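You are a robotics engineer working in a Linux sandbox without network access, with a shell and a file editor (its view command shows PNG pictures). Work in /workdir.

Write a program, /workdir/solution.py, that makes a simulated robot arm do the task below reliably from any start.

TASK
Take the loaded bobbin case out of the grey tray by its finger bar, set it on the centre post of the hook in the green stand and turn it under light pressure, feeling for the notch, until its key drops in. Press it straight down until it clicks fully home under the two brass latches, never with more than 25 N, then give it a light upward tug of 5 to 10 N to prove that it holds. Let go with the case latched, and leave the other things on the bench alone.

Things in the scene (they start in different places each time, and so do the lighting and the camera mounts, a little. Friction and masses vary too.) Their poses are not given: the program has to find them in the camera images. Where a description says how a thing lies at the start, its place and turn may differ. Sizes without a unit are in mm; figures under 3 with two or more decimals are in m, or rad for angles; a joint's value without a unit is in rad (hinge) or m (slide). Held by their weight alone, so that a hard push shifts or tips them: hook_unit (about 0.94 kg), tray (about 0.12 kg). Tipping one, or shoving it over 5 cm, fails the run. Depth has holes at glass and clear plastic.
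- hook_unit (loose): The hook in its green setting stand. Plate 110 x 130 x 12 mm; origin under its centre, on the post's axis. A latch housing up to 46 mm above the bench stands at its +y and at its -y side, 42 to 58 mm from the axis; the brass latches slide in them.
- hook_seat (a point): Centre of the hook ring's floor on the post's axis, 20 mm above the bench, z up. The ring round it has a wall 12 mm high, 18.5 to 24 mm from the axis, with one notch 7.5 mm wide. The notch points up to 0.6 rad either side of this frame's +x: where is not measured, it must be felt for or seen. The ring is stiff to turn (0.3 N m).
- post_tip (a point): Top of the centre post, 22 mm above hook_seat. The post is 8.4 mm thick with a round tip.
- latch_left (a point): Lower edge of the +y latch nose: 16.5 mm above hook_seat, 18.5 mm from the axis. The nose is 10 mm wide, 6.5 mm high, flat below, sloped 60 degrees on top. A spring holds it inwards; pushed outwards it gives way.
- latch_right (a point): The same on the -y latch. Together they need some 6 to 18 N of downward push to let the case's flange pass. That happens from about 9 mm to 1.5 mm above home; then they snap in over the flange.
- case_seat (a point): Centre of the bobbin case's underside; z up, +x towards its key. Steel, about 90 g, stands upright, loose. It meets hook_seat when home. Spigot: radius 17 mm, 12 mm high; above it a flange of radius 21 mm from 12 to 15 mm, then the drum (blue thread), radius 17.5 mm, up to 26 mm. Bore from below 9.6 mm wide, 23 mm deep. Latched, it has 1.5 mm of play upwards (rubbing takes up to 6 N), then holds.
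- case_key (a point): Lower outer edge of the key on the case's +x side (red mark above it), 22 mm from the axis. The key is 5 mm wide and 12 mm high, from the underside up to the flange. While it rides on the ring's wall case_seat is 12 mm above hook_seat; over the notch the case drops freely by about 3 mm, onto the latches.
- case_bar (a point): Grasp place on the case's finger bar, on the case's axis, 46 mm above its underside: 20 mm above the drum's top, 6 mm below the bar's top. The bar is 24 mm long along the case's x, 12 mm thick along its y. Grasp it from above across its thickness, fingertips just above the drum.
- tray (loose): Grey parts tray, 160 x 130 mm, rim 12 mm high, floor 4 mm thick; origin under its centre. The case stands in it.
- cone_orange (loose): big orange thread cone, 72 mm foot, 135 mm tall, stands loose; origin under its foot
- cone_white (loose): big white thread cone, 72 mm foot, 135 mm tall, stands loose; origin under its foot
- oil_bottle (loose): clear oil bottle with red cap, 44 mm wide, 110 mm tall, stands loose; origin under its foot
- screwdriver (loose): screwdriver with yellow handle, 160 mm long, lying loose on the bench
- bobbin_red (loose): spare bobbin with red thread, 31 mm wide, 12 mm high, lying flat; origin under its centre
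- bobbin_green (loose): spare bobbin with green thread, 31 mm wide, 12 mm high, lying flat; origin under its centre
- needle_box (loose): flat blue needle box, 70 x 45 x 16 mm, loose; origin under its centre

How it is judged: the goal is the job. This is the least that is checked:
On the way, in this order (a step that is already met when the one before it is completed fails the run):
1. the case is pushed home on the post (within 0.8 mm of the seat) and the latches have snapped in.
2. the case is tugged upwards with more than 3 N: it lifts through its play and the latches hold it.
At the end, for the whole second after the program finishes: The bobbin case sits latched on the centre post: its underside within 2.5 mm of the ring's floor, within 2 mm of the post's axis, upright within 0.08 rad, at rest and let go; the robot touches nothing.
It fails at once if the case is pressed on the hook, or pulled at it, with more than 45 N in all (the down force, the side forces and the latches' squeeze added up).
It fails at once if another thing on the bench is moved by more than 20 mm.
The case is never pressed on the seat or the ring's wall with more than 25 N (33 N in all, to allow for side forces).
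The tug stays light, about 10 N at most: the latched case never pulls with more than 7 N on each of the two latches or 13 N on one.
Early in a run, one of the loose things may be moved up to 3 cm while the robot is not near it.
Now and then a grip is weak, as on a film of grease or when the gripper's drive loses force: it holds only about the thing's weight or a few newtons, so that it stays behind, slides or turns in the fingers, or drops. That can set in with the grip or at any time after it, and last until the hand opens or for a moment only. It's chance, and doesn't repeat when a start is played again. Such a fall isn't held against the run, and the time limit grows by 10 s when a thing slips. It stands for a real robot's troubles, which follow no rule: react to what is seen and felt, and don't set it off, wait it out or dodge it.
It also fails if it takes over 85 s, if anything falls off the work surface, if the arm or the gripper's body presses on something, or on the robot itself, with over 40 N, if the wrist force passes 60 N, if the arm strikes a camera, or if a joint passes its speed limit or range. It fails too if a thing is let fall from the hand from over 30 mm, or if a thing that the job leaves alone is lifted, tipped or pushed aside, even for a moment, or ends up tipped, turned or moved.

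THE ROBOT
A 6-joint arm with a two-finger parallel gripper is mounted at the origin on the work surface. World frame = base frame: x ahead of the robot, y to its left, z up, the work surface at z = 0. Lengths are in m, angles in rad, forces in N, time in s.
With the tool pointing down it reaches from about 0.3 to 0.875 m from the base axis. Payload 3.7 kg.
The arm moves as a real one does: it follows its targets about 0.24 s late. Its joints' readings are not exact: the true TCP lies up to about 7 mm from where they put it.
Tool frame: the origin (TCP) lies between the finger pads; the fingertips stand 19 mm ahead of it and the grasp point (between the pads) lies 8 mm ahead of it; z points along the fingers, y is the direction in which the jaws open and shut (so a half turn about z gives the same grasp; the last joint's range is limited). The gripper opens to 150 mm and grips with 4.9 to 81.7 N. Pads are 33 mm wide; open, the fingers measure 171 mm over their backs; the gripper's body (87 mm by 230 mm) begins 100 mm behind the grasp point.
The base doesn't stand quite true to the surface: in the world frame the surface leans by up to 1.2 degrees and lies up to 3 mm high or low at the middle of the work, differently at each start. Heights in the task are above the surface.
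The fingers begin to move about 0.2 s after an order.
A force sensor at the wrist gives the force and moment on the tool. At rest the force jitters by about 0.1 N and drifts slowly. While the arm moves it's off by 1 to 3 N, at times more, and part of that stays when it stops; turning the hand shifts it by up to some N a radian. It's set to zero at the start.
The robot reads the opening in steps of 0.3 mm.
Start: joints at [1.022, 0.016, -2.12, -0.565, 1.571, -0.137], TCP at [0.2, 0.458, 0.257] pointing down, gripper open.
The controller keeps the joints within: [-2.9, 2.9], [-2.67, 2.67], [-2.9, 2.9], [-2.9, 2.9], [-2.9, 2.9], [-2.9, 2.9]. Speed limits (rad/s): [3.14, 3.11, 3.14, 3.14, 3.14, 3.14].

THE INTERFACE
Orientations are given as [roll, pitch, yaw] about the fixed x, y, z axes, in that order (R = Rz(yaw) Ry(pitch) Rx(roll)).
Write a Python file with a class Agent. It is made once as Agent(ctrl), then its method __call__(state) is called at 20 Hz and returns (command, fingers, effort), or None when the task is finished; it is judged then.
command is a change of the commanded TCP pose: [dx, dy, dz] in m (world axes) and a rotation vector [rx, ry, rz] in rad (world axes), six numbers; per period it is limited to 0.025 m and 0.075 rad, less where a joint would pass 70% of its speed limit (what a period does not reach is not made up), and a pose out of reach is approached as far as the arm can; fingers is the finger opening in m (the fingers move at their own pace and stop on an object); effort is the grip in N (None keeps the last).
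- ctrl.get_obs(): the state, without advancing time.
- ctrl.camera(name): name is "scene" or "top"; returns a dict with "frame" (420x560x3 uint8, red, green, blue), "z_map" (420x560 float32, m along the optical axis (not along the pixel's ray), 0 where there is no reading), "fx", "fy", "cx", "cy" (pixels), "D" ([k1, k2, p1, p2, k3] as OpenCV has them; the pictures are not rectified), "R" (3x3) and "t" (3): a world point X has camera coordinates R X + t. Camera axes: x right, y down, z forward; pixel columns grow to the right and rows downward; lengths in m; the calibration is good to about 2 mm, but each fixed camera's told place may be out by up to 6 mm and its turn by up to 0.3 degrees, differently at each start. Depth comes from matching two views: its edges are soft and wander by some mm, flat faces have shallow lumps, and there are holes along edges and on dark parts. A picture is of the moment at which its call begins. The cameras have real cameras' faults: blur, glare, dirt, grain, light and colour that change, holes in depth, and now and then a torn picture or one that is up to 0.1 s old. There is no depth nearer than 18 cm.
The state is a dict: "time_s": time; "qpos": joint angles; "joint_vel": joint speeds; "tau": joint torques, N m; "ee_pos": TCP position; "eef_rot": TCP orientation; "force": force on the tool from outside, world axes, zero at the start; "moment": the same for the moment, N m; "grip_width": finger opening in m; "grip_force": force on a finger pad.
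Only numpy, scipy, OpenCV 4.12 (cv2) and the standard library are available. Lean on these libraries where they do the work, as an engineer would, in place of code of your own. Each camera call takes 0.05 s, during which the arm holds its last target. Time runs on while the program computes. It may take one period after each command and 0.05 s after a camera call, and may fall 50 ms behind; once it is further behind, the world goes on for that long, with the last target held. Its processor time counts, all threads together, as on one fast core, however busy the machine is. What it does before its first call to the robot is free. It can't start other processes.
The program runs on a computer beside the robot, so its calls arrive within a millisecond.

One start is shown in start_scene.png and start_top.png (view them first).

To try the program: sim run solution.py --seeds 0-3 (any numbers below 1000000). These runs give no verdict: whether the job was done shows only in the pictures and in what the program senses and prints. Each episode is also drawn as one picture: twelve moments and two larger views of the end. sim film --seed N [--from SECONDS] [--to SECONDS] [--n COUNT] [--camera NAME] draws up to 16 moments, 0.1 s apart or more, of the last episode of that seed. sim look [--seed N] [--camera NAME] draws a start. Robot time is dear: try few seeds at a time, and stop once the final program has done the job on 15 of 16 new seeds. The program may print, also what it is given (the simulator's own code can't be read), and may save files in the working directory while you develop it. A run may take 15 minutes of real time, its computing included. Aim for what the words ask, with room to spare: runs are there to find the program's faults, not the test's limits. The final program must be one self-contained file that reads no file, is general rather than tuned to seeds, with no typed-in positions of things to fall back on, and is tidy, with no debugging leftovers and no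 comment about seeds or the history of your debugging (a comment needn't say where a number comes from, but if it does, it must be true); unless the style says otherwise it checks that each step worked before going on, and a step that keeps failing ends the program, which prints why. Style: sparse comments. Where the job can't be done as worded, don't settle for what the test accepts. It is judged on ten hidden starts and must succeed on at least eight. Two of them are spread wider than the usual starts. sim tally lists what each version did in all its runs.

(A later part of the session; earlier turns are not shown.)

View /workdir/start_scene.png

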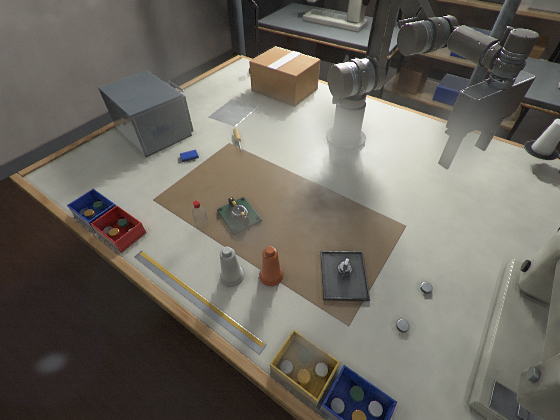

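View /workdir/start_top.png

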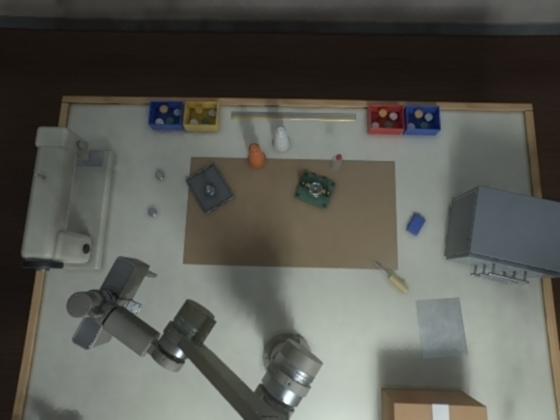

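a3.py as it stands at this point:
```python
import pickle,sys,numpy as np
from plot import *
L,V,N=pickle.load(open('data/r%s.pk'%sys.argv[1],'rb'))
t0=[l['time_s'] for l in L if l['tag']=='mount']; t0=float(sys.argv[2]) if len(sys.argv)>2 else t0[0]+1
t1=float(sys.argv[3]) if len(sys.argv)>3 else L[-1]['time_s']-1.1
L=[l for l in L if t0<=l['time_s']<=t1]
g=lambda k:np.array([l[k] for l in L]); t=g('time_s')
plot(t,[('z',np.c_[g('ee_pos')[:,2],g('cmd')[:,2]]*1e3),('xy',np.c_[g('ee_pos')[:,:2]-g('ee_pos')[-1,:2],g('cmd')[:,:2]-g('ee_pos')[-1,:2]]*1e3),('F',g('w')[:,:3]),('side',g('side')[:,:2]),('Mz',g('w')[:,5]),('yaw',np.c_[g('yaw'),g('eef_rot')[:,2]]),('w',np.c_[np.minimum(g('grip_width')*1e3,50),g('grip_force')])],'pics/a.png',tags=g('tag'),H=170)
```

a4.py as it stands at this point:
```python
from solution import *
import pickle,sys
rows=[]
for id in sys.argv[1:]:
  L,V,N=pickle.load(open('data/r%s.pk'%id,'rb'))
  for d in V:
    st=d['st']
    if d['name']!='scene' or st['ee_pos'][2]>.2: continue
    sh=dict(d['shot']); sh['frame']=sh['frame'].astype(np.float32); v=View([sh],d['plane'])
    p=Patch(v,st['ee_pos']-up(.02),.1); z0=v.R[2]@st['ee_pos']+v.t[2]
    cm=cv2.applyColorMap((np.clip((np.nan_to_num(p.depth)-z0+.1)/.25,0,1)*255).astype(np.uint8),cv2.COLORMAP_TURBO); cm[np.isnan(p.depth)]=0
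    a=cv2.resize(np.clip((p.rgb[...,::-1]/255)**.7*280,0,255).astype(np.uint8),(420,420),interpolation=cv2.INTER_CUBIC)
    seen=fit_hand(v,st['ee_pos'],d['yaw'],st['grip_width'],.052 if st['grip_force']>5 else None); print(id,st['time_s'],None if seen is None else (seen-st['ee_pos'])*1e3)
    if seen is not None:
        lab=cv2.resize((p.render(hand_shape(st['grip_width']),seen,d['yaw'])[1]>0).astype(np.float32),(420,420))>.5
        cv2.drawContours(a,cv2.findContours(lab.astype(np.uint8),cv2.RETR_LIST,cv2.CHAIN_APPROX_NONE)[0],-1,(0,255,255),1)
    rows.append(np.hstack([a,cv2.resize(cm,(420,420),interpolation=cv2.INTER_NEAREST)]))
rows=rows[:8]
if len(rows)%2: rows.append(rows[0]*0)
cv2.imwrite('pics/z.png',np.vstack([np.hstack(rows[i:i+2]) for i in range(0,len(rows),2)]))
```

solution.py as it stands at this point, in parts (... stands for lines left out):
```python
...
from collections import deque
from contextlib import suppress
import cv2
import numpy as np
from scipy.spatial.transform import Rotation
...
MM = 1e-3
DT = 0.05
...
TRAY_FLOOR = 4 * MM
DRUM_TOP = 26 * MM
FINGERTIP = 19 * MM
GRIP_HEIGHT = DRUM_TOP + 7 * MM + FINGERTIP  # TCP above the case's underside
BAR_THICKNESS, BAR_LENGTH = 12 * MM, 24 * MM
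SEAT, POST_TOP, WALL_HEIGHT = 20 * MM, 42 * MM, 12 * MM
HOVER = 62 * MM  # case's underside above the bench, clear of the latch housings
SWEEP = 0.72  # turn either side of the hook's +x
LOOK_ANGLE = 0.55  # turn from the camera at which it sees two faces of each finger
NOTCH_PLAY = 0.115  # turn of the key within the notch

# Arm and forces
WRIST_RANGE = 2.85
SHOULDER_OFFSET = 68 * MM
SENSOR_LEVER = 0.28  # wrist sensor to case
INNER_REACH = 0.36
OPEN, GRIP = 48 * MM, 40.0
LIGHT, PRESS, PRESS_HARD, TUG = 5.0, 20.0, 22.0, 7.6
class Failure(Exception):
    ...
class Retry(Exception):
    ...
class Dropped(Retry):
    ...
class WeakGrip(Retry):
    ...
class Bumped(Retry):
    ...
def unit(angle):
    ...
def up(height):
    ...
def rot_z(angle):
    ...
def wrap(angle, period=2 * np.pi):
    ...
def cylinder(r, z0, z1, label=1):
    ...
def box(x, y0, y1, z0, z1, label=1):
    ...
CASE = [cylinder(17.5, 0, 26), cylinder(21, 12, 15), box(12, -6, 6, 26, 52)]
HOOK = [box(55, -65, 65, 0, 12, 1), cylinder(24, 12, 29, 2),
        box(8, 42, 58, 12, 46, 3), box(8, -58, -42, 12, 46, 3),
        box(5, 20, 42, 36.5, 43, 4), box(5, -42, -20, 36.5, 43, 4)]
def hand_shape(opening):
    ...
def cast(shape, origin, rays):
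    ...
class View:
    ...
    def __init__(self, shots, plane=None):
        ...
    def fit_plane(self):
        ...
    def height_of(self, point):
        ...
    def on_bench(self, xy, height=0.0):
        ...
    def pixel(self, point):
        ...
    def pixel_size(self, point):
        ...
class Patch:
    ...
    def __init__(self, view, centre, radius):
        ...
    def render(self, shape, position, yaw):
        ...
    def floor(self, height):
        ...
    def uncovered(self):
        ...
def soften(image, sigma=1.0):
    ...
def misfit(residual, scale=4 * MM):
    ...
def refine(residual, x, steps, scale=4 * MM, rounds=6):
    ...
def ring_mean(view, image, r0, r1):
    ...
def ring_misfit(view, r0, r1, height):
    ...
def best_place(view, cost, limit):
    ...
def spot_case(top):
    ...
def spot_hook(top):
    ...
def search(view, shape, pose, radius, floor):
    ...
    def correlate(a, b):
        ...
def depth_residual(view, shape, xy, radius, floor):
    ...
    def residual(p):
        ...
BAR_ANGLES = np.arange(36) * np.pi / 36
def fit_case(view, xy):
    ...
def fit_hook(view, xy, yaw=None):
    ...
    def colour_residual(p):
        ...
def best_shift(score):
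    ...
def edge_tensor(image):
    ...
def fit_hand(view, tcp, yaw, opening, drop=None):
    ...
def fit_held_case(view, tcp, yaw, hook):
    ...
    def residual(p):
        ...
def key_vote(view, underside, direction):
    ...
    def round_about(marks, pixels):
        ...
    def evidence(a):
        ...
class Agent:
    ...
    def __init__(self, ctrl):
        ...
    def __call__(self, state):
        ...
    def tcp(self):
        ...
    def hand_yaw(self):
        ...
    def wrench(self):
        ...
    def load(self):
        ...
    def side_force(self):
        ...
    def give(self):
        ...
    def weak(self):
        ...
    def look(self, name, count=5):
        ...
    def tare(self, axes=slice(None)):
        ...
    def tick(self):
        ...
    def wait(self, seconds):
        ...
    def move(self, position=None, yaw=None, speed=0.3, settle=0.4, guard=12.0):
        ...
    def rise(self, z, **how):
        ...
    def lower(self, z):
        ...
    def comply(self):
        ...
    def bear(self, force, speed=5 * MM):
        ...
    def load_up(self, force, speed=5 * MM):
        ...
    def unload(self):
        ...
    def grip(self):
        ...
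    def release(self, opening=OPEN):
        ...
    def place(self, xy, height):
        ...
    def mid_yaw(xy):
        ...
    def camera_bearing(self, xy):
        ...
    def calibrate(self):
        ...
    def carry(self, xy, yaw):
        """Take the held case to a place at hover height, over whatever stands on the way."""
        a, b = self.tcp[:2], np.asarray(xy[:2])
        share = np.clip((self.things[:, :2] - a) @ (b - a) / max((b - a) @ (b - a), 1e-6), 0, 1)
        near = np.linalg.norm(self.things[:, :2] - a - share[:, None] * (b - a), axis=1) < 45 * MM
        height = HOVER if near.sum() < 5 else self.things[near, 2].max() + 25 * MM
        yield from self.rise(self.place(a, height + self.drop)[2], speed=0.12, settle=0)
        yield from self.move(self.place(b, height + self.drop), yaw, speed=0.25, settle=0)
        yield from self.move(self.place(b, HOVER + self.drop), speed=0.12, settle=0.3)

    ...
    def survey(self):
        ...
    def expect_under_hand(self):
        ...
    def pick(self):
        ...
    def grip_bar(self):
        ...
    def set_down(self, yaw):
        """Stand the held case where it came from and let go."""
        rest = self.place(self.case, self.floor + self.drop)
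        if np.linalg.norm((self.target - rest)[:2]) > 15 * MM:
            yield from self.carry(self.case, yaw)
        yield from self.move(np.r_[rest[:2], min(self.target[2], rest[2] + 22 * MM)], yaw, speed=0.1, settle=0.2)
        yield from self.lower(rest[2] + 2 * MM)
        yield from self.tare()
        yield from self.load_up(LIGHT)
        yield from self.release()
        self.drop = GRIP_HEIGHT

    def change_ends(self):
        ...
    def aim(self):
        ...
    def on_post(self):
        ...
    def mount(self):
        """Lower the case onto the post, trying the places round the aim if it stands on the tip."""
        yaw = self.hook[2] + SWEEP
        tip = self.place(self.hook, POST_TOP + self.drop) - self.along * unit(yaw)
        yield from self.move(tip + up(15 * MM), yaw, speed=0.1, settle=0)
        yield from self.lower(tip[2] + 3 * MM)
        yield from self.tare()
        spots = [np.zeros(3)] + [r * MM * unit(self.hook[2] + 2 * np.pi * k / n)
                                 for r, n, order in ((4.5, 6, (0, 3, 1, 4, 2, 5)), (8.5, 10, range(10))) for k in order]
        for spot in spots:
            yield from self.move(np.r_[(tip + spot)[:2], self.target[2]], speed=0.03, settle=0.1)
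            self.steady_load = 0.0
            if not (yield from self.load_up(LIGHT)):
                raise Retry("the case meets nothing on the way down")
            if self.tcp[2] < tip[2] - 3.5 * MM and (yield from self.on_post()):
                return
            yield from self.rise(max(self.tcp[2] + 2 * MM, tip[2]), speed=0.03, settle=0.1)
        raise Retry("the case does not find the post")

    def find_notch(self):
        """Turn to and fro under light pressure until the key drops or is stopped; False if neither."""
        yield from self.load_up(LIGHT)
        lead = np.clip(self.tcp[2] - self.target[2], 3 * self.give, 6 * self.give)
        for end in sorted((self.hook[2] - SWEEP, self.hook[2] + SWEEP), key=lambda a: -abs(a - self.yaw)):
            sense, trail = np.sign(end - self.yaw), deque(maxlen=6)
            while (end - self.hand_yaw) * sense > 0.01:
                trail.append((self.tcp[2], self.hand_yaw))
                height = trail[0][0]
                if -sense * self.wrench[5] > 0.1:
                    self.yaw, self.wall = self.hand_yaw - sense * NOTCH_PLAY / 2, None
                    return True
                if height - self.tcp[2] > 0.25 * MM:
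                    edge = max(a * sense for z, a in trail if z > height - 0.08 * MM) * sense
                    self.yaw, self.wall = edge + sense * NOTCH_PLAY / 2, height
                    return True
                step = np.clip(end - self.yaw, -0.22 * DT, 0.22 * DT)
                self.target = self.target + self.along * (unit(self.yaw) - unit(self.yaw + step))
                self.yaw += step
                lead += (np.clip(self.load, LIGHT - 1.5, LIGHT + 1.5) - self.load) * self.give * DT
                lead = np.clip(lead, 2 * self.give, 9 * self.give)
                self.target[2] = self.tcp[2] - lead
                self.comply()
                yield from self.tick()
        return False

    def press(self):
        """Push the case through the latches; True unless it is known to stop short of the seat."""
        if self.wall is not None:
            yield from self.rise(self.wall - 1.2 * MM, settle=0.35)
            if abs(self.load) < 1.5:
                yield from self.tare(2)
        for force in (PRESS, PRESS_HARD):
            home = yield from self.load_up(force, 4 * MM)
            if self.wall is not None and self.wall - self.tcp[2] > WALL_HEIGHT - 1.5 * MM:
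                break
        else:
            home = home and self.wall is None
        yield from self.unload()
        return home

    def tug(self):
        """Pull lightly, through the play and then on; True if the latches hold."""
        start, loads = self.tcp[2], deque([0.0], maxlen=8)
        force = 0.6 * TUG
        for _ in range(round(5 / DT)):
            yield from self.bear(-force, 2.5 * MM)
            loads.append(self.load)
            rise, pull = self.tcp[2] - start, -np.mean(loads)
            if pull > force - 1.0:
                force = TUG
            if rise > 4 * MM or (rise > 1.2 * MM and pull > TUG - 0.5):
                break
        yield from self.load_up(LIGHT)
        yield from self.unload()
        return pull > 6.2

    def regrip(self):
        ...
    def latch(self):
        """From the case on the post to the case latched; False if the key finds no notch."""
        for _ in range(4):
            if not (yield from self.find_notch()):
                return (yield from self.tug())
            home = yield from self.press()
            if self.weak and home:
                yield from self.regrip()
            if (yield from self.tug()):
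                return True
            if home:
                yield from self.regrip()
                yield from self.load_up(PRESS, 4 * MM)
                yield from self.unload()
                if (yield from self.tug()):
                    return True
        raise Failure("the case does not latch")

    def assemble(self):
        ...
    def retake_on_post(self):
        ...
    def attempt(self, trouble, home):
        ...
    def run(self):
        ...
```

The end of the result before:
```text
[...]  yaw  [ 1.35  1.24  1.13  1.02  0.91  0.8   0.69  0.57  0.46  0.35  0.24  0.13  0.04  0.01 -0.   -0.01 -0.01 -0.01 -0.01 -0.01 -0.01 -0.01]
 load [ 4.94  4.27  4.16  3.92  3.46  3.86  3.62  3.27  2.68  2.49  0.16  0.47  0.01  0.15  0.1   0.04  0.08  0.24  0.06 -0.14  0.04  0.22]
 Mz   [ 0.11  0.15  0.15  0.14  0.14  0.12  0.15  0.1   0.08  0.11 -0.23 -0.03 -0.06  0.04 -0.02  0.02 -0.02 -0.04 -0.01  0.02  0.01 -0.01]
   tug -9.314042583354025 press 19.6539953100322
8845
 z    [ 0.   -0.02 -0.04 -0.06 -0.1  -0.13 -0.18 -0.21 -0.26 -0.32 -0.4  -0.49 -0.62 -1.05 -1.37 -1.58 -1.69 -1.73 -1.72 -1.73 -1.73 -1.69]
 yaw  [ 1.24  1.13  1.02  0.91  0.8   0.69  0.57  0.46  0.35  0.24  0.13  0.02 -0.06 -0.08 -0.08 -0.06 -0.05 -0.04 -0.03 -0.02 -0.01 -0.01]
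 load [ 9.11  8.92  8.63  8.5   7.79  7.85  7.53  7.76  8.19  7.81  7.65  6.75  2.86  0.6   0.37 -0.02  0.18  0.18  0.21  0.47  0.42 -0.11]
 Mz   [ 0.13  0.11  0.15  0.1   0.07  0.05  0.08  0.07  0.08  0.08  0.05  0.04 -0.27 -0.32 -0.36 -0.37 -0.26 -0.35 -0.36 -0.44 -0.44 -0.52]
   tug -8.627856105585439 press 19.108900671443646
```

```bash
cd /workdir; python3 - <<'E'
s=open('solution.py').read()
def rep(a,b):
    global s
    assert s.count(a)==1,a
    s=s.replace(a,b)
def cut(a,b,new):
    global s
    i=s.index(a); j=s.index(b,i); s=s[:i]+new+s[j:]
rep("SWEEP = 0.72","SWEEP = 0.76")
cut("                trail.append((self.tcp[2], self.hand_yaw))","                step = np.clip(end",'''                trail.append((self.tcp[2], self.load))
                height, load = np.max(trail, 0)
                sunk = height - self.tcp[2]
                if -sense * self.wrench[5] > 0.1:
                    self.yaw, self.wall = self.hand_yaw - sense * NOTCH_PLAY / 2, None
                    return True
                if sunk > 0.7 * MM or (sunk > 0.15 * MM and self.load < min(load / 2, load - 2.5)):
                    self.yaw, self.wall = self.hand_yaw + sense * NOTCH_PLAY * 0.4, height
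                    return True
''')
rep("(np.clip(self.load, LIGHT - 1.5, LIGHT + 1.5) - self.load) * self.give * DT","(np.clip(self.load, LIGHT - 0.5, LIGHT + 2) - self.load) * self.give * 1.5 * DT")
rep("WALL_HEIGHT - 1.5 * MM","WALL_HEIGHT - 2.5 * MM")
cut("        start, loads = self.tcp[2], deque([0.0]","        yield from self.load_up(LIGHT)\n        yield from self.unload()\n        return pull",'''        start, loads = self.tcp[2], deque(maxlen=3)
        for _ in range(round(7 / DT)):
            if self.load > -2.5:
                yield from self.bear(-0.6 * TUG, 2 * MM)
            else:
                yield from self.bear(-TUG, 2.2 * self.give)
            loads.append(self.load)
            rise, pull = self.tcp[2] - start, -np.mean(loads)
            if rise > 4 * MM or (rise > 1.2 * MM and pull > TUG - 0.5):
                break
''')
rep("axis=1) < 45 * MM","axis=1) < 60 * MM")
open('solution.py','w').write(s)
E
cat > fault.py <<'E'

_Logged = Agent
class Agent(_Logged):
    def survey(s):
        super().survey()
        if FAULT == 'key' and not hasattr(s, 'once'):
            s.once = 1; s.key += np.pi; s.key_votes = 5.0
        if FAULT == 'skew': s.bar_costs = 9 * np.sin(BAR_ANGLES - s.key - 0.75) ** 2
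    def __call__(s, st):
        f = s.__dict__.setdefault('f', 0)
        if f == 1 and FAULT in ('tug', 'sweep') and st['grip_force'] > 1: st = dict(st, grip_force=40.0)
        r = super().__call__(st)
        if r is None: return r
        c, o, e = r
        if f == 0:
            if FAULT == 'tug' and s.last == 'tug': s.f = 1
            if FAULT == 'sweep' and s.last == 'find_notch' and s.yaw < s.hook[2] + 0.65: s.f = 1
            if FAULT == 'weak' and s.last == 'carry' and np.linalg.norm(s.tcp[:2] - s.case) > .1: s.f = 1
            if FAULT == 'drop' and s.last == 'carry' and np.linalg.norm(s.tcp[:2] - s.case) > .13: s.f = 1; s.t0 = st['time_s']
            if FAULT == 'post' and s.last == 'mount' and s.tcp[2] < s.place(s.hook, .037 + s.drop)[2]: s.f = 1; s.t0 = st['time_s']
        elif f == 1:
            if FAULT in ('drop', 'post'):
                if st['time_s'] < s.t0 + .3: o = .018
                elif FAULT == 'post' and s.holding:
                    s.holding = False; s.steps = _resume(s); s.f = 2
            else:
                e = 4.9
                if o > .012: s.f = 2
        return c, o, e
def _resume(s):
    yield from s.attempt(Dropped('x'), None); print('resumed ok'); yield from s.release(.036); yield from s.rise(s.target[2] + .08, speed=.12)
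E
inj(){ (cat solution.py devtail.py; echo "FAULT='$1'"; cat fault.py) > inj_$1.py; sim run inj_$1.py --seeds $2 | grep -v 'fit_h\|fit_case' > out_$1.txt; }
inj key 8; inj tug 9; inj drop 10; inj sweep 11; tail -n 60 out_*.txt
```

```text
==> out_drop.txt <==
seed 10: ran (66.38 s, 1.83 s of it while the program computed)
  peaks (forces smoothed over 0.04 s; joint_speed as a share of its limit): {'wrist_N': 25.98, 'joint_speed': 0.44}
  printed:
    ID 0790
    0.0 key_vote 131.8
    0.0 > pick  yaw-hook 1435.6
    6.5 > grip_bar  yaw-hook 284.1
    7.1 > carry  yaw-hook 284.1
    Trouble: the grip went weak.
    Trouble: the case slipped out of the fingers.
    9.6 > release  yaw-hook 553.5
    10.2 > run  yaw-hook 553.5
    13.2 key_vote 18.2
    13.2 > pick  yaw-hook 1421.2
    20.8 > grip_bar  yaw-hook -606.9
    21.4 > release  yaw-hook -606.9
    21.9 > grip_bar  yaw-hook -588.4
    23.2 > release  yaw-hook -385.0
    23.6 > grip_bar  yaw-hook -395.6
    25.2 > release  yaw-hook -828.7
    25.7 > grip_bar  yaw-hook -820.1
    Trouble: the bar does not sit square in the fingers.
    28.5 > release  yaw-hook 963.9
    29.1 > run  yaw-hook 963.9
    32.3 key_vote 102.8
    32.3 > pick  yaw-hook 1424.1
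    39.6 > grip_bar  yaw-hook 966.8
    40.2 > release  yaw-hook 966.8
    40.7 > grip_bar  yaw-hook 992.1
    42.0 > release  yaw-hook 1118.8
    42.5 > grip_bar  yaw-hook 1103.6
    43.9 > release  yaw-hook 814.8
    44.4 > grip_bar  yaw-hook 806.3
    Trouble: the bar does not sit square in the fingers.
    47.0 > release  yaw-hook -604.0
    47.5 > run  yaw-hook -604.0
    50.8 key_vote -4.2
    50.8 > pick  yaw-hook 1426.8
    57.9 > grip_bar  yaw-hook 271.4
    58.5 > release  yaw-hook 271.4
    58.9 > grip_bar  yaw-hook 301.3
    60.1 > release  yaw-hook 450.9
    60.6 > grip_bar  yaw-hook 438.9
    62.1 > release  yaw-hook 91.9
    62.5 > grip_bar  yaw-hook 83.2
    Trouble: the bar does not sit square in the fingers.
    Stopped: the bar does not sit square in the fingers
    65.1 > run  yaw-hook -1299.4
seed 10 drawn, picture: /workdir/pics/film_23_10.png
1 run

==> out_key.txt <==
seed 8: ran (80.39 s, 0.64 s of it while the program computed)
  peaks (forces smoothed over 0.04 s; joint_speed as a share of its limit): {'wrist_N': 17.78, 'joint_speed': 0.51}
  printed:
    ID 5313
    0.0 key_vote 109.4
    0.0 > pick  yaw-hook 931.5
    7.8 > grip_bar  yaw-hook -2315.4
    8.4 > carry  yaw-hook -2315.4
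    12.7 key_vote 8.4
    12.7 > mount  yaw-hook 1055.0
    18.6 > on_post [-0.1, 0.8, 11.9] yaw-hook 760.0
    19.9 > find_notch  yaw-hook 760.0
    35.5 > tug [-2.4, 1.4, 11.8] yaw-hook 760.0
    39.8 > change_ends  yaw-hook 760.0
    39.9 > carry  yaw-hook 760.0
    42.1 > set_down  yaw-hook 760.0
    46.0 > release  yaw-hook 760.0
    46.5 > change_ends  yaw-hook 751.3
    49.5 > grip_bar  yaw-hook -2381.6
    50.1 > carry  yaw-hook -2381.6
    54.5 key_vote 70.7
    54.5 > mount  yaw-hook 1057.0
    60.5 > on_post [-0.1, -0.2, 11.5] yaw-hook 760.0
    61.9 > find_notch  yaw-hook 760.0
    68.0 > press [-1.6, 1.2, 10.5] yaw-hook -323.0
    74.1 > tug [-3.5, 1.4, -0.1] yaw-hook -323.0
    77.2 > release  yaw-hook -323.0
    77.6 > run  yaw-hook -323.0
    Done: the case is latched and held the tug.
seed 8 drawn, picture: /workdir/pics/film_21_8.png
1 run

==> out_sweep.txt <==
seed 11: ran (46.97 s, 0.62 s of it while the program computed)
  peaks (forces smoothed over 0.04 s; joint_speed as a share of its limit): {'wrist_N': 20.15, 'joint_speed': 0.42}
  printed:
    ID 0541
    0.0 key_vote -207.7
    0.0 > pick  yaw-hook 1535.3
    7.3 > grip_bar  yaw-hook -1012.9
    7.9 > carry  yaw-hook -1012.9
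    12.3 key_vote 44.6
    12.3 > mount  yaw-hook 656.2
    18.6 > on_post [0.5, 0.2, 10.0] yaw-hook 760.0
    20.1 > find_notch  yaw-hook 760.0
    22.0 > press [-0.5, 1.3, 9.6] yaw-hook 611.1
    27.5 > tug [-3.5, 1.1, 5.2] yaw-hook 611.1
    31.4 > find_notch  yaw-hook 611.1
    36.0 > press [-3.8, 2.2, 4.2] yaw-hook -197.6
    40.8 > tug [-2.5, 2.6, -5.4] yaw-hook -197.6
    43.8 > release  yaw-hook -197.6
    44.2 > run  yaw-hook -197.6
    Done: the case is latched and held the tug.
seed 11 drawn, picture: /workdir/pics/film_24_11.png
1 run

==> out_tug.txt <==
seed 9: ran (38.43 s, 0.62 s of it while the program computed)
  peaks (forces smoothed over 0.04 s; joint_speed as a share of its limit): {'wrist_N': 21.11, 'joint_speed': 0.43}
  printed:
    ID 6581
    0.0 key_vote -34.1
    0.0 > pick  yaw-hook 926.1
    8.8 > grip_bar  yaw-hook -1888.7
    9.4 > carry  yaw-hook -1888.7
    13.6 key_vote 26.0
    13.6 > mount  yaw-hook 640.2
    20.7 > on_post [-1.9, -1.6, 9.7] yaw-hook 760.0
    22.0 > find_notch  yaw-hook 760.0
    25.0 > press [-3.0, -1.2, 9.0] yaw-hook 446.6
    31.4 > tug [-5.5, -2.0, -1.6] yaw-hook 446.6
    35.2 > release  yaw-hook 446.6
    35.7 > run  yaw-hook 446.6
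    Done: the case is latched and held the tug.
seed 9 drawn, picture: /workdir/pics/film_22_9.png
1 run
```

```bash
cd /workdir; python3 a3.py 0541 19; cp pics/a.png pics/b.png; python3 a3.py 6581 24;  python3 a4.py 0790; python3 - <<'E'
import pickle,numpy as np
L,V,N=pickle.load(open('/workdir/data/r0790.pk','rb'))
print('\n'.join(n for n in N if 'fit_case' in n))
for l in L:
    if 8.3<l['time_s']<10 : print(round(l['time_s'],2),l['tag'],(l['ee_pos']*1e3).round(),round(l['grip_width']*1e3,1),round(l['grip_force'],1))
print([(round(l['time_s'],1),round(l['grip_width']*1e3,1)) for a,l in zip(L[1:],L) if a['tag']=='release' and l['tag']=='grip_bar'], max(L,key=lambda l:abs(l['force'][2]))['time_s'])
E
```

View /workdir/pics/z.png

View /workdir/pics/a.png

View /workdir/pics/b.png

```text
0790 4.0 [3.47404333 1.19748911 4.17556018]
0790 17.725 [ 2.28123411 -0.53817408  4.70902777]
0790 36.8833 [2.91841415 0.02684482 5.25306652]
0790 55.3833 [ 2.84857856 -0.41756401  5.4089629 ]
0.0 fit_case [426.9, 113.2] 3.4
0.0 fit_case [428.7, 119.2] 3.5
4.0 fit_case [428.5, 119.7] 3.8
13.2 fit_case [621.9, -32.3] 0.5
13.2 fit_case [631.9, -23.2] 0.3
17.7 fit_case [632.0, -23.1] 0.4
32.3 fit_case [635.9, -15.4] 0.8
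32.3 fit_case [643.7, -3.5] 0.1
36.9 fit_case [645.0, -2.3] 0.5
50.8 fit_case [646.0, -1.0] 0.6
50.8 fit_case [652.9, 9.3] -0.2
55.4 fit_case [654.3, 15.2] 0.1
8.35 carry [436. 107. 115.] 11.9 40.0
8.4 carry [441. 102. 116.] 11.9 40.0
8.45 carry [446.  96. 115.] 11.9 40.0
8.5 carry [453.  89. 115.] 11.9 40.0
8.55 carry [460.  82. 115.] 11.9 40.0
8.6 carry [467.  74. 115.] 11.9 40.0
8.65 carry [474.  65. 115.] 11.9 40.0
8.7 carry [482.  57. 115.] 11.9 40.0
8.75 carry [490.  48. 115.] 11.9 40.0
8.8 carry [498.  39. 115.] 11.9 40.0
8.85 carry [506.  30. 114.] 11.9 40.0
8.9 carry [514.  21. 114.] 11.9 40.0
8.95 carry [522.  12. 114.] 11.9 40.0
9.0 carry [530.   3. 114.] 11.9 40.0
9.05 carry [538.  -6. 114.] 11.9 40.0
9.1 carry [546. -15. 113.] 11.9 40.0
9.15 carry [554. -24. 113.] 11.9 40.0
9.2 carry [562. -34. 113.] 15.2 0.0
9.25 carry [570. -43. 113.] 17.0 0.0
9.3 carry [578. -52. 113.] 17.6 0.0
9.35 carry [585. -59. 113.] 17.9 0.0
9.4 carry [590. -65. 113.] 17.9 0.0
9.45 carry [593. -69. 113.] 17.9 0.0
9.5 carry [594. -71. 113.] 14.3 0.0
9.55 carry [594. -71. 113.] 7.2 0.0
9.6 release [593. -70. 112.] 2.4 0.0
9.65 release [591. -68. 112.] 0.9 0.0
9.7 release [588. -65. 112.] 0.6 0.0
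9.75 release [584. -61. 112.] 0.6 0.0
9.8 release [582. -58. 112.] 0.6 0.0
9.85 release [580. -56. 113.] 4.2 0.0
9.9 release [580. -55. 113.] 11.3 0.0
9.95 release [579. -54. 113.] 19.7 0.0
[(21.4, 17.0), (23.1, 15.8), (25.2, 15.2), (28.5, 1.5), (40.2, 15.5), (42.0, 14.6), (43.9, 15.8), (46.9, 0.6), (58.4, 16.1), (60.1, 17.0), (62.0, 15.8)] 46.6917
```

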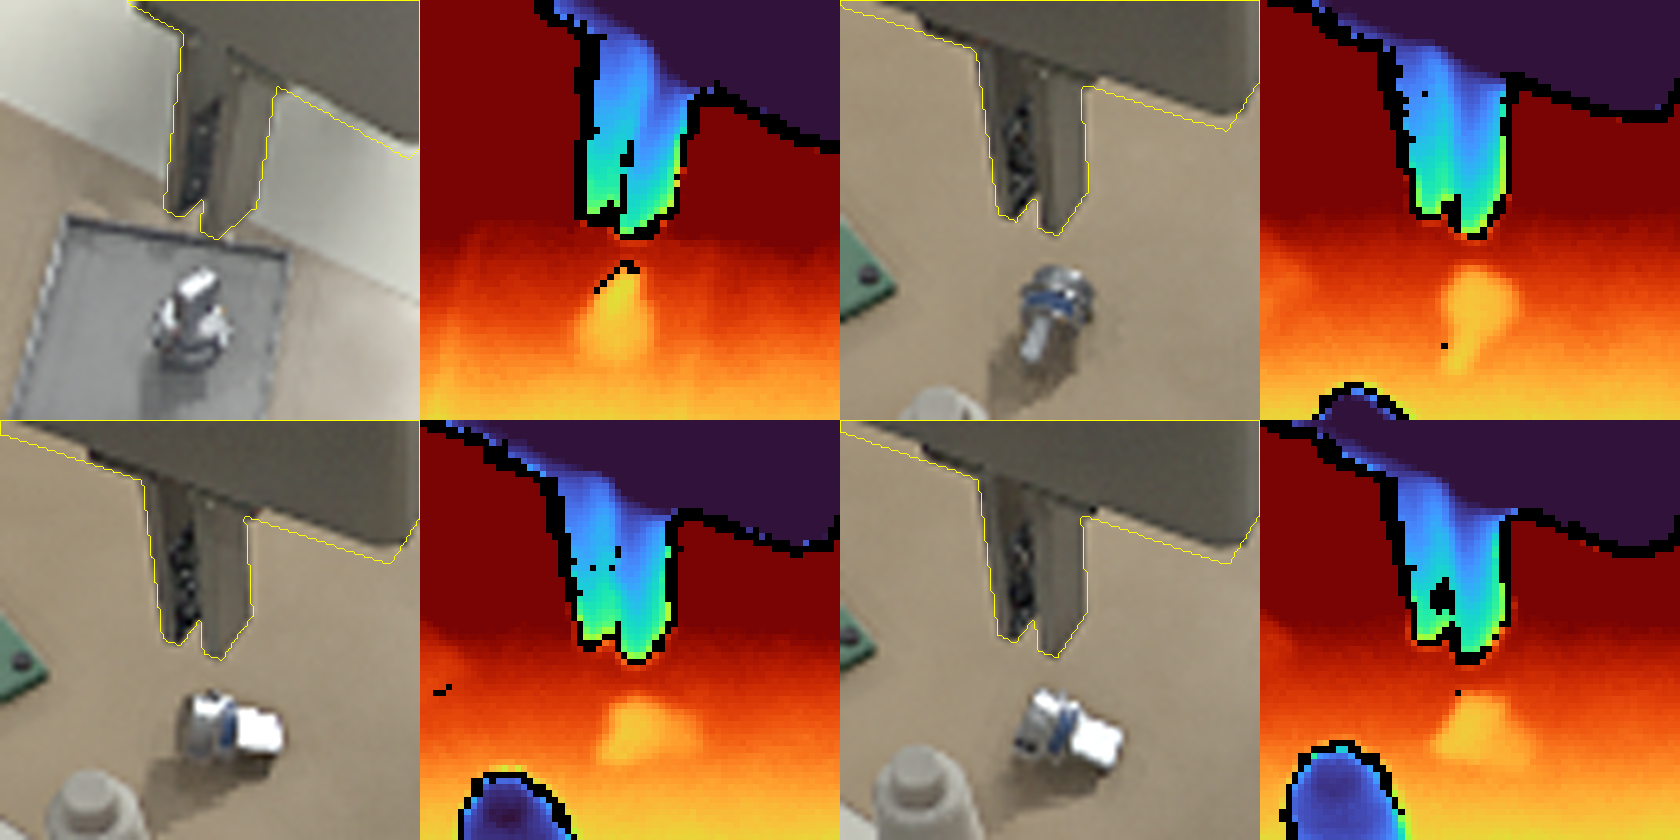

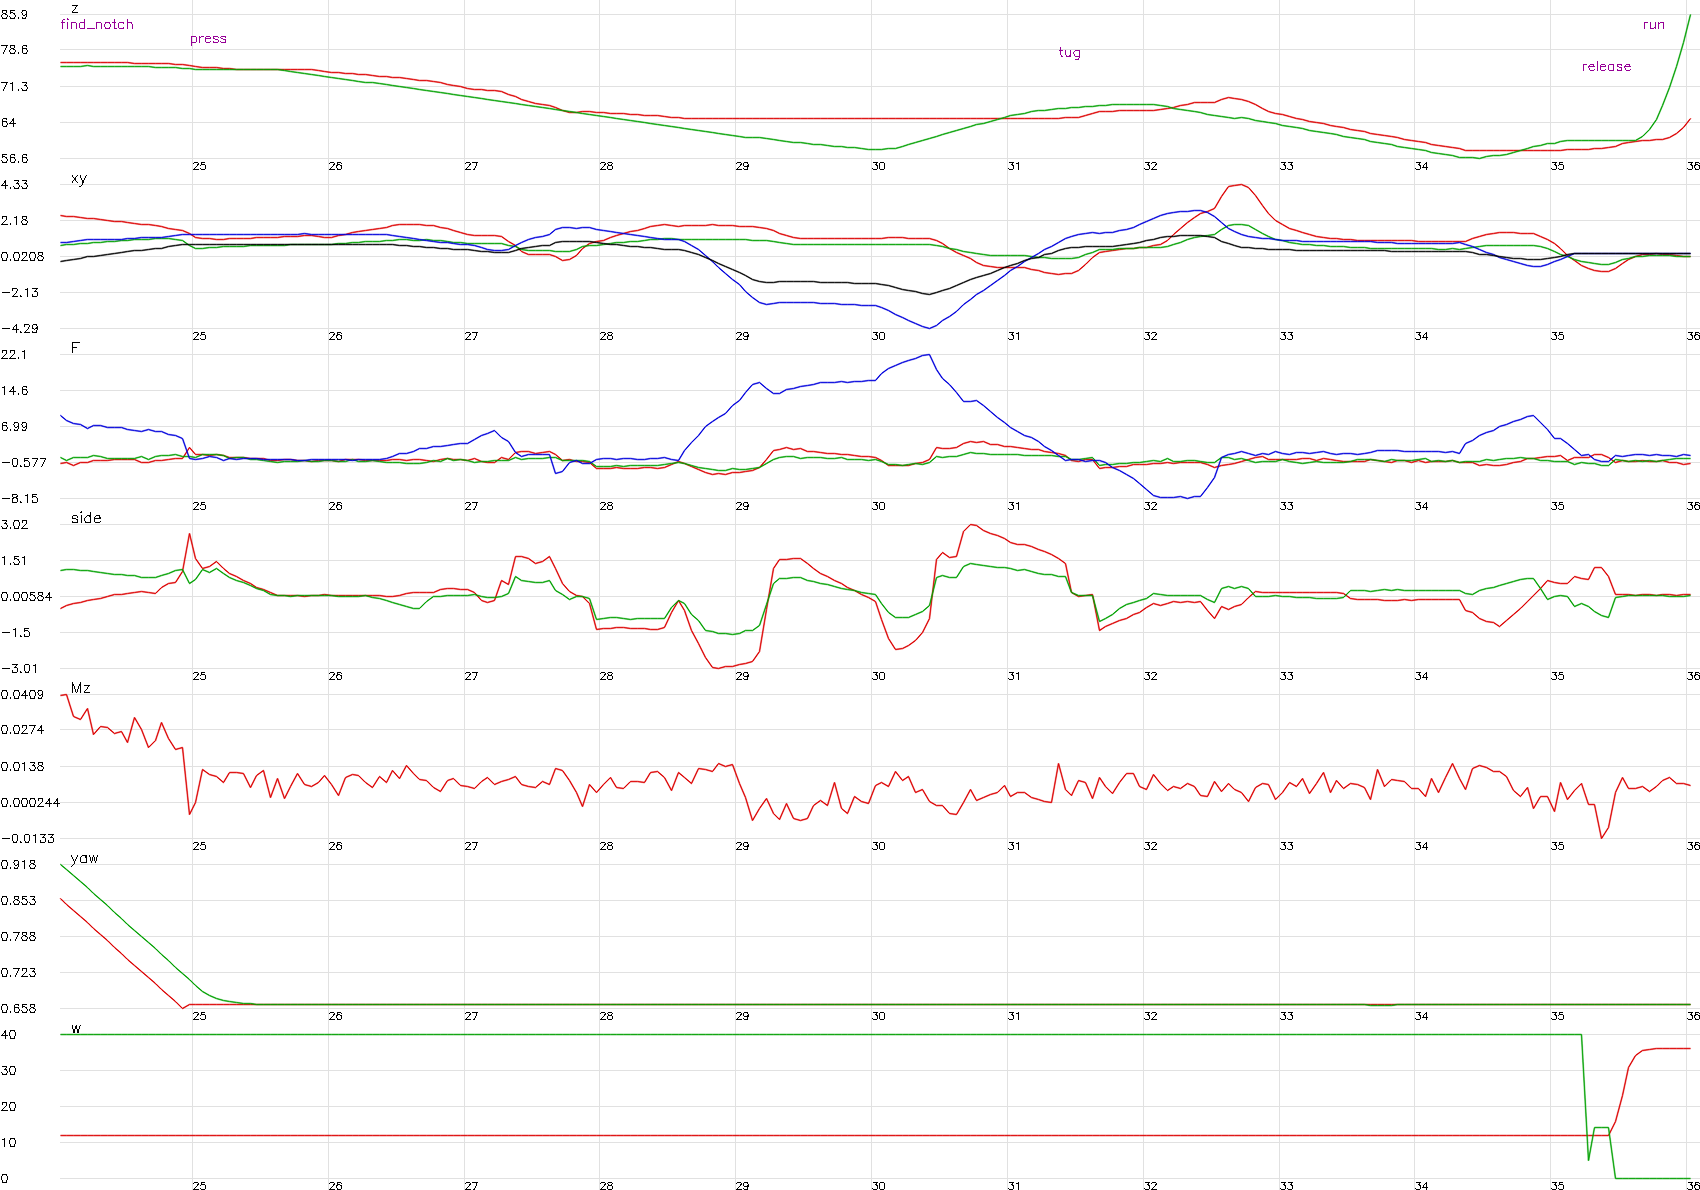

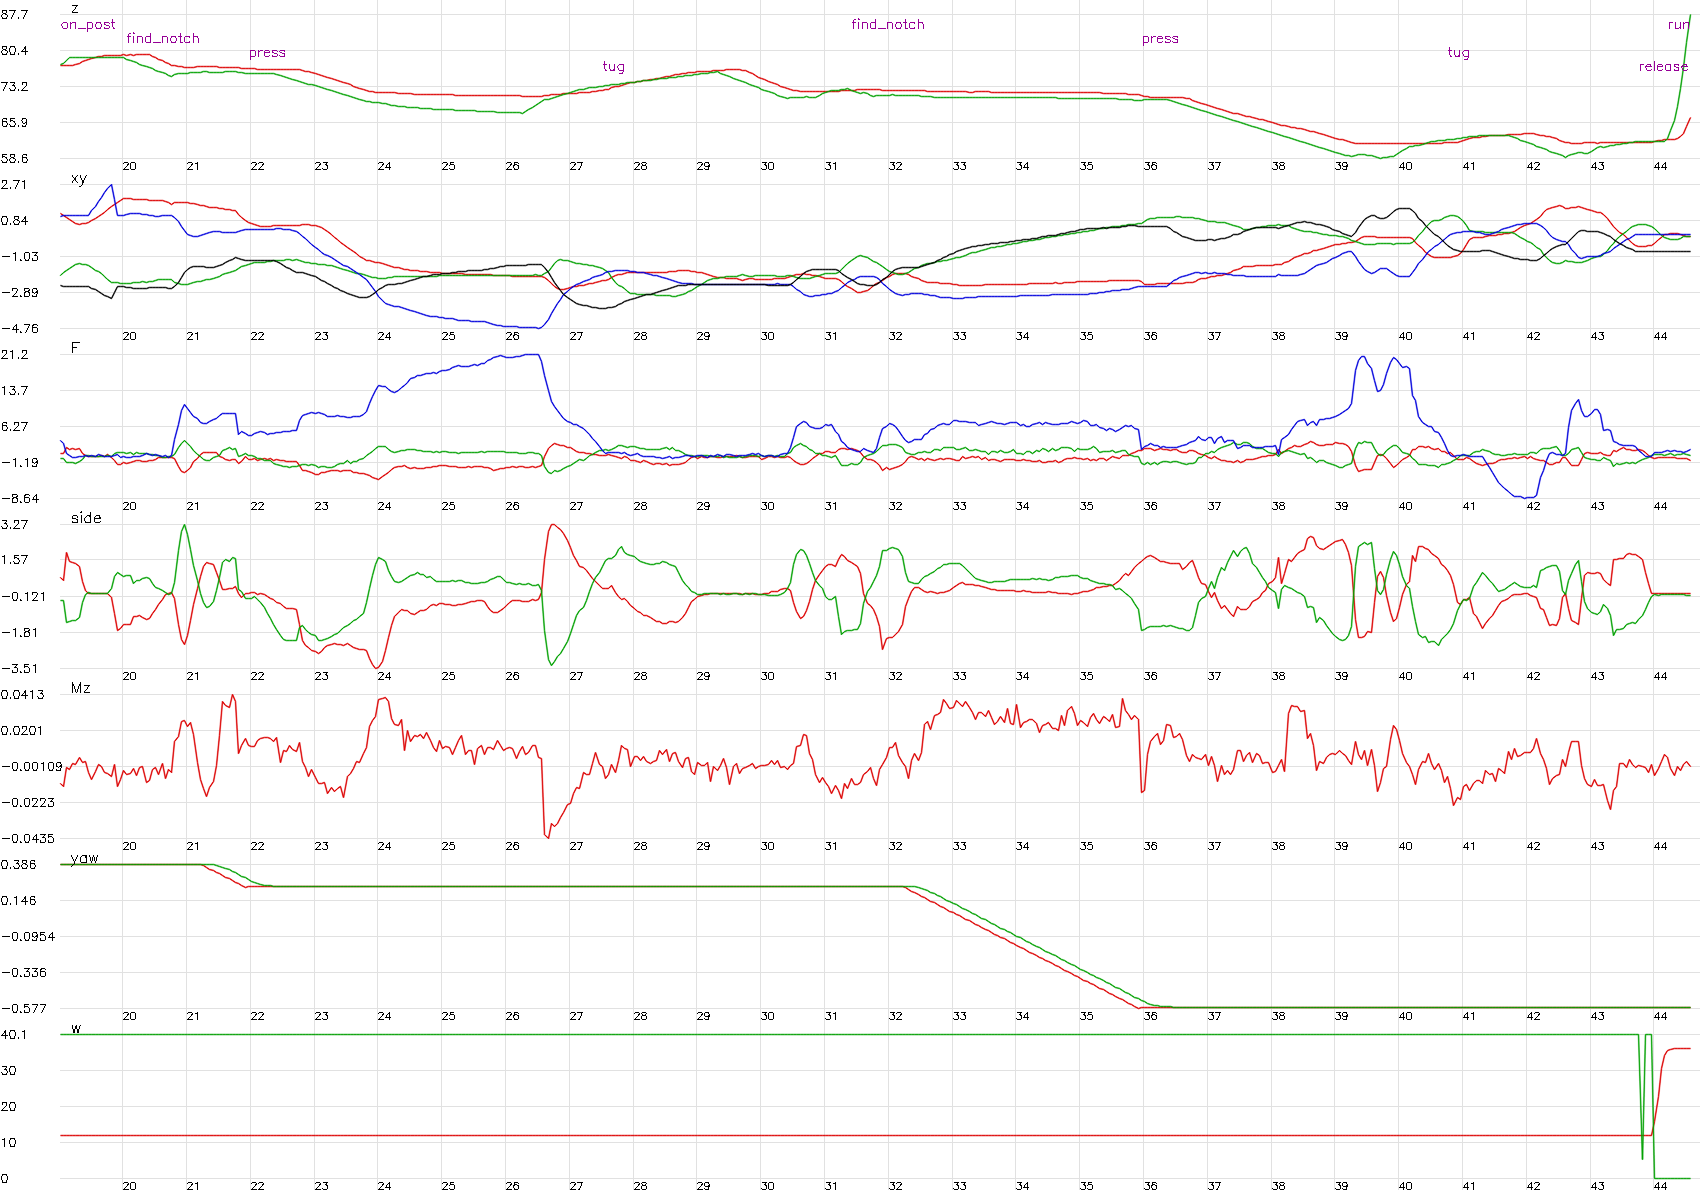

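```bash
cd /workdir; cat > t5.py <<'E'
import solution as S, pickle, glob
from solution import *
np.set_printoptions(suppress=True,precision=2,linewidth=200)
M=[]; mf=S.misfit
S.misfit=lambda r,scale=.004:(M.append(round(mf(r,scale),2)),mf(r,scale))[1]
bp=S.best_place
def bp2(view,cost,limit):
    r=bp(view,cost,1e9); reach=np.hypot(view.points[...,0],view.points[...,1]); M.append(round(float(np.where((reach>.27)&(reach<.9)&(view.points[...,0]>.1),cost,np.inf).min()),1)); return r
S.best_place=bp2
for f in sorted(glob.glob('data/r*.pk')):
    L,V,N=pickle.load(open(f,'rb'))
    for d in V:
        sh=dict(d['shot']); sh['frame']=sh['frame'].astype(np.float32); v=View([sh],d['plane'])
        try:
            if d['name']=='top': M.append('|'); h=spot_hook(v); c=spot_case(v); fit_case(v,c)
            elif d['st']['grip_force']<1: fit_case(v,c)
            else: M.append('H'); fit_hook(v,h)
        except Retry as e: M.append(str(e))
    print(f,*M); M.clear()
E
python3 t5.py
```

```text
data/r0440.pk | -3.7 19.8 0.22 0.3 0.3 H 0.76
data/r0541.pk | -1.5 14.6 0.18 0.17 0.22 H 0.47
data/r0790.pk | -0.9 12.2 0.21 0.38 0.37 | -0.3 21.1 0.33 0.56 0.55 | -0.4 25.4 0.36 0.59 0.3 | -0.3 24.3 0.33 0.59 0.39
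data/r1908.pk | -3.7 15.8 0.19 0.35 0.37 H 1.06 the hook is not where it was
data/r5313.pk | -2.4 17.7 0.21 0.35 0.35 H 0.9 H 0.7
data/r5588.pk | -0.4 13.4 0.26 0.19 0.21 H 0.82
data/r5923.pk | -3.1 13.4 0.19 0.34 0.34 H 0.26
data/r6281.pk | -2.0 14.5 0.21 0.31 0.31 H 0.26
data/r6581.pk | -2.5 15.9 0.23 0.31 0.37 H 0.66
data/r8051.pk | -2.2 16.4 0.25 0.33 0.27 H 0.32
data/r8571.pk | -3.3 13.9 0.2 0.44 0.43 H 0.87
data/r8845.pk | -2.2 16.8 0.23 0.19 0.25 | -2.6 15.5 0.26 0.21 0.25 H 0.39
Traceback (most recent call last):
  File "/workdir/t5.py", line 11, in <module>
    L,V,N=pickle.load(open(f,'rb'))
    ^^^^^
ValueError: too many values to unpack (expected 3)
```

```bash
cd /workdir; rm data/res.pk; cat > t5.py <<'E'
import solution as S, pickle, glob
from solution import *
M=[]; mf=S.misfit
S.misfit=lambda r,scale=.004:(M.append(round(mf(r,scale),2)),mf(r,scale))[1]
def fc(v,c):
    xy,fl,_=fit_case(v,c); M.pop(); m=np.linalg.norm(v.points[...,:2]-xy,axis=2)<.02; m&=v.height<.07
    M.append(round(1e3*(np.sort(v.height[m])[-4:].mean()-fl)))
for f in sorted(glob.glob('data/r*.pk')):
    L,V,N=pickle.load(open(f,'rb'))
    for d in V:
        sh=dict(d['shot']); sh['frame']=sh['frame'].astype(np.float32); v=View([sh],d['plane'])
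        try:
            if d['name']=='top': M.append('|'); h=fit_hook(v,spot_hook(v)); c=spot_case(v); fc(v,c); first=1
            elif d['st']['grip_force']<1:
                if first: h=fit_hook(v,h[:2],h[2]); first=0
                fc(v,c)
            else: M.append('H'); fit_hook(v,h[:2],h[2])
        except Retry as e: M.append(str(e))
    print(f,*M); M.clear()
E
python3 t5.py
```

```text
data/r0440.pk | 0.26 50 0.37 52 52 H 0.39
data/r0541.pk | 0.27 48 0.53 51 51 H 0.46
data/r0790.pk | 0.32 48 0.24 50 50 | 0.3 38 0.26 37 37 | 0.31 36 0.24 34 1 | 0.29 36 0.25 36 11
data/r1908.pk | 0.32 49 0.31 52 52 H 0.3
data/r5313.pk | 0.25 49 0.34 53 52 H 0.37 H 0.38
data/r5588.pk | 0.29 45 0.31 52 53 H 0.33
data/r5923.pk | 0.26 50 0.26 48 47 H 0.26
data/r6281.pk | 0.29 47 0.26 50 50 H 0.24
data/r6581.pk | 0.26 48 0.23 48 47 H 0.25
data/r8051.pk | 0.34 50 0.3 51 51 H 0.32
data/r8571.pk | 0.27 48 0.29 49 49 H 0.33
data/r8845.pk | 0.31 51 0.32 52 50 | 0.3 50 0.36 51 52 H 0.39
```

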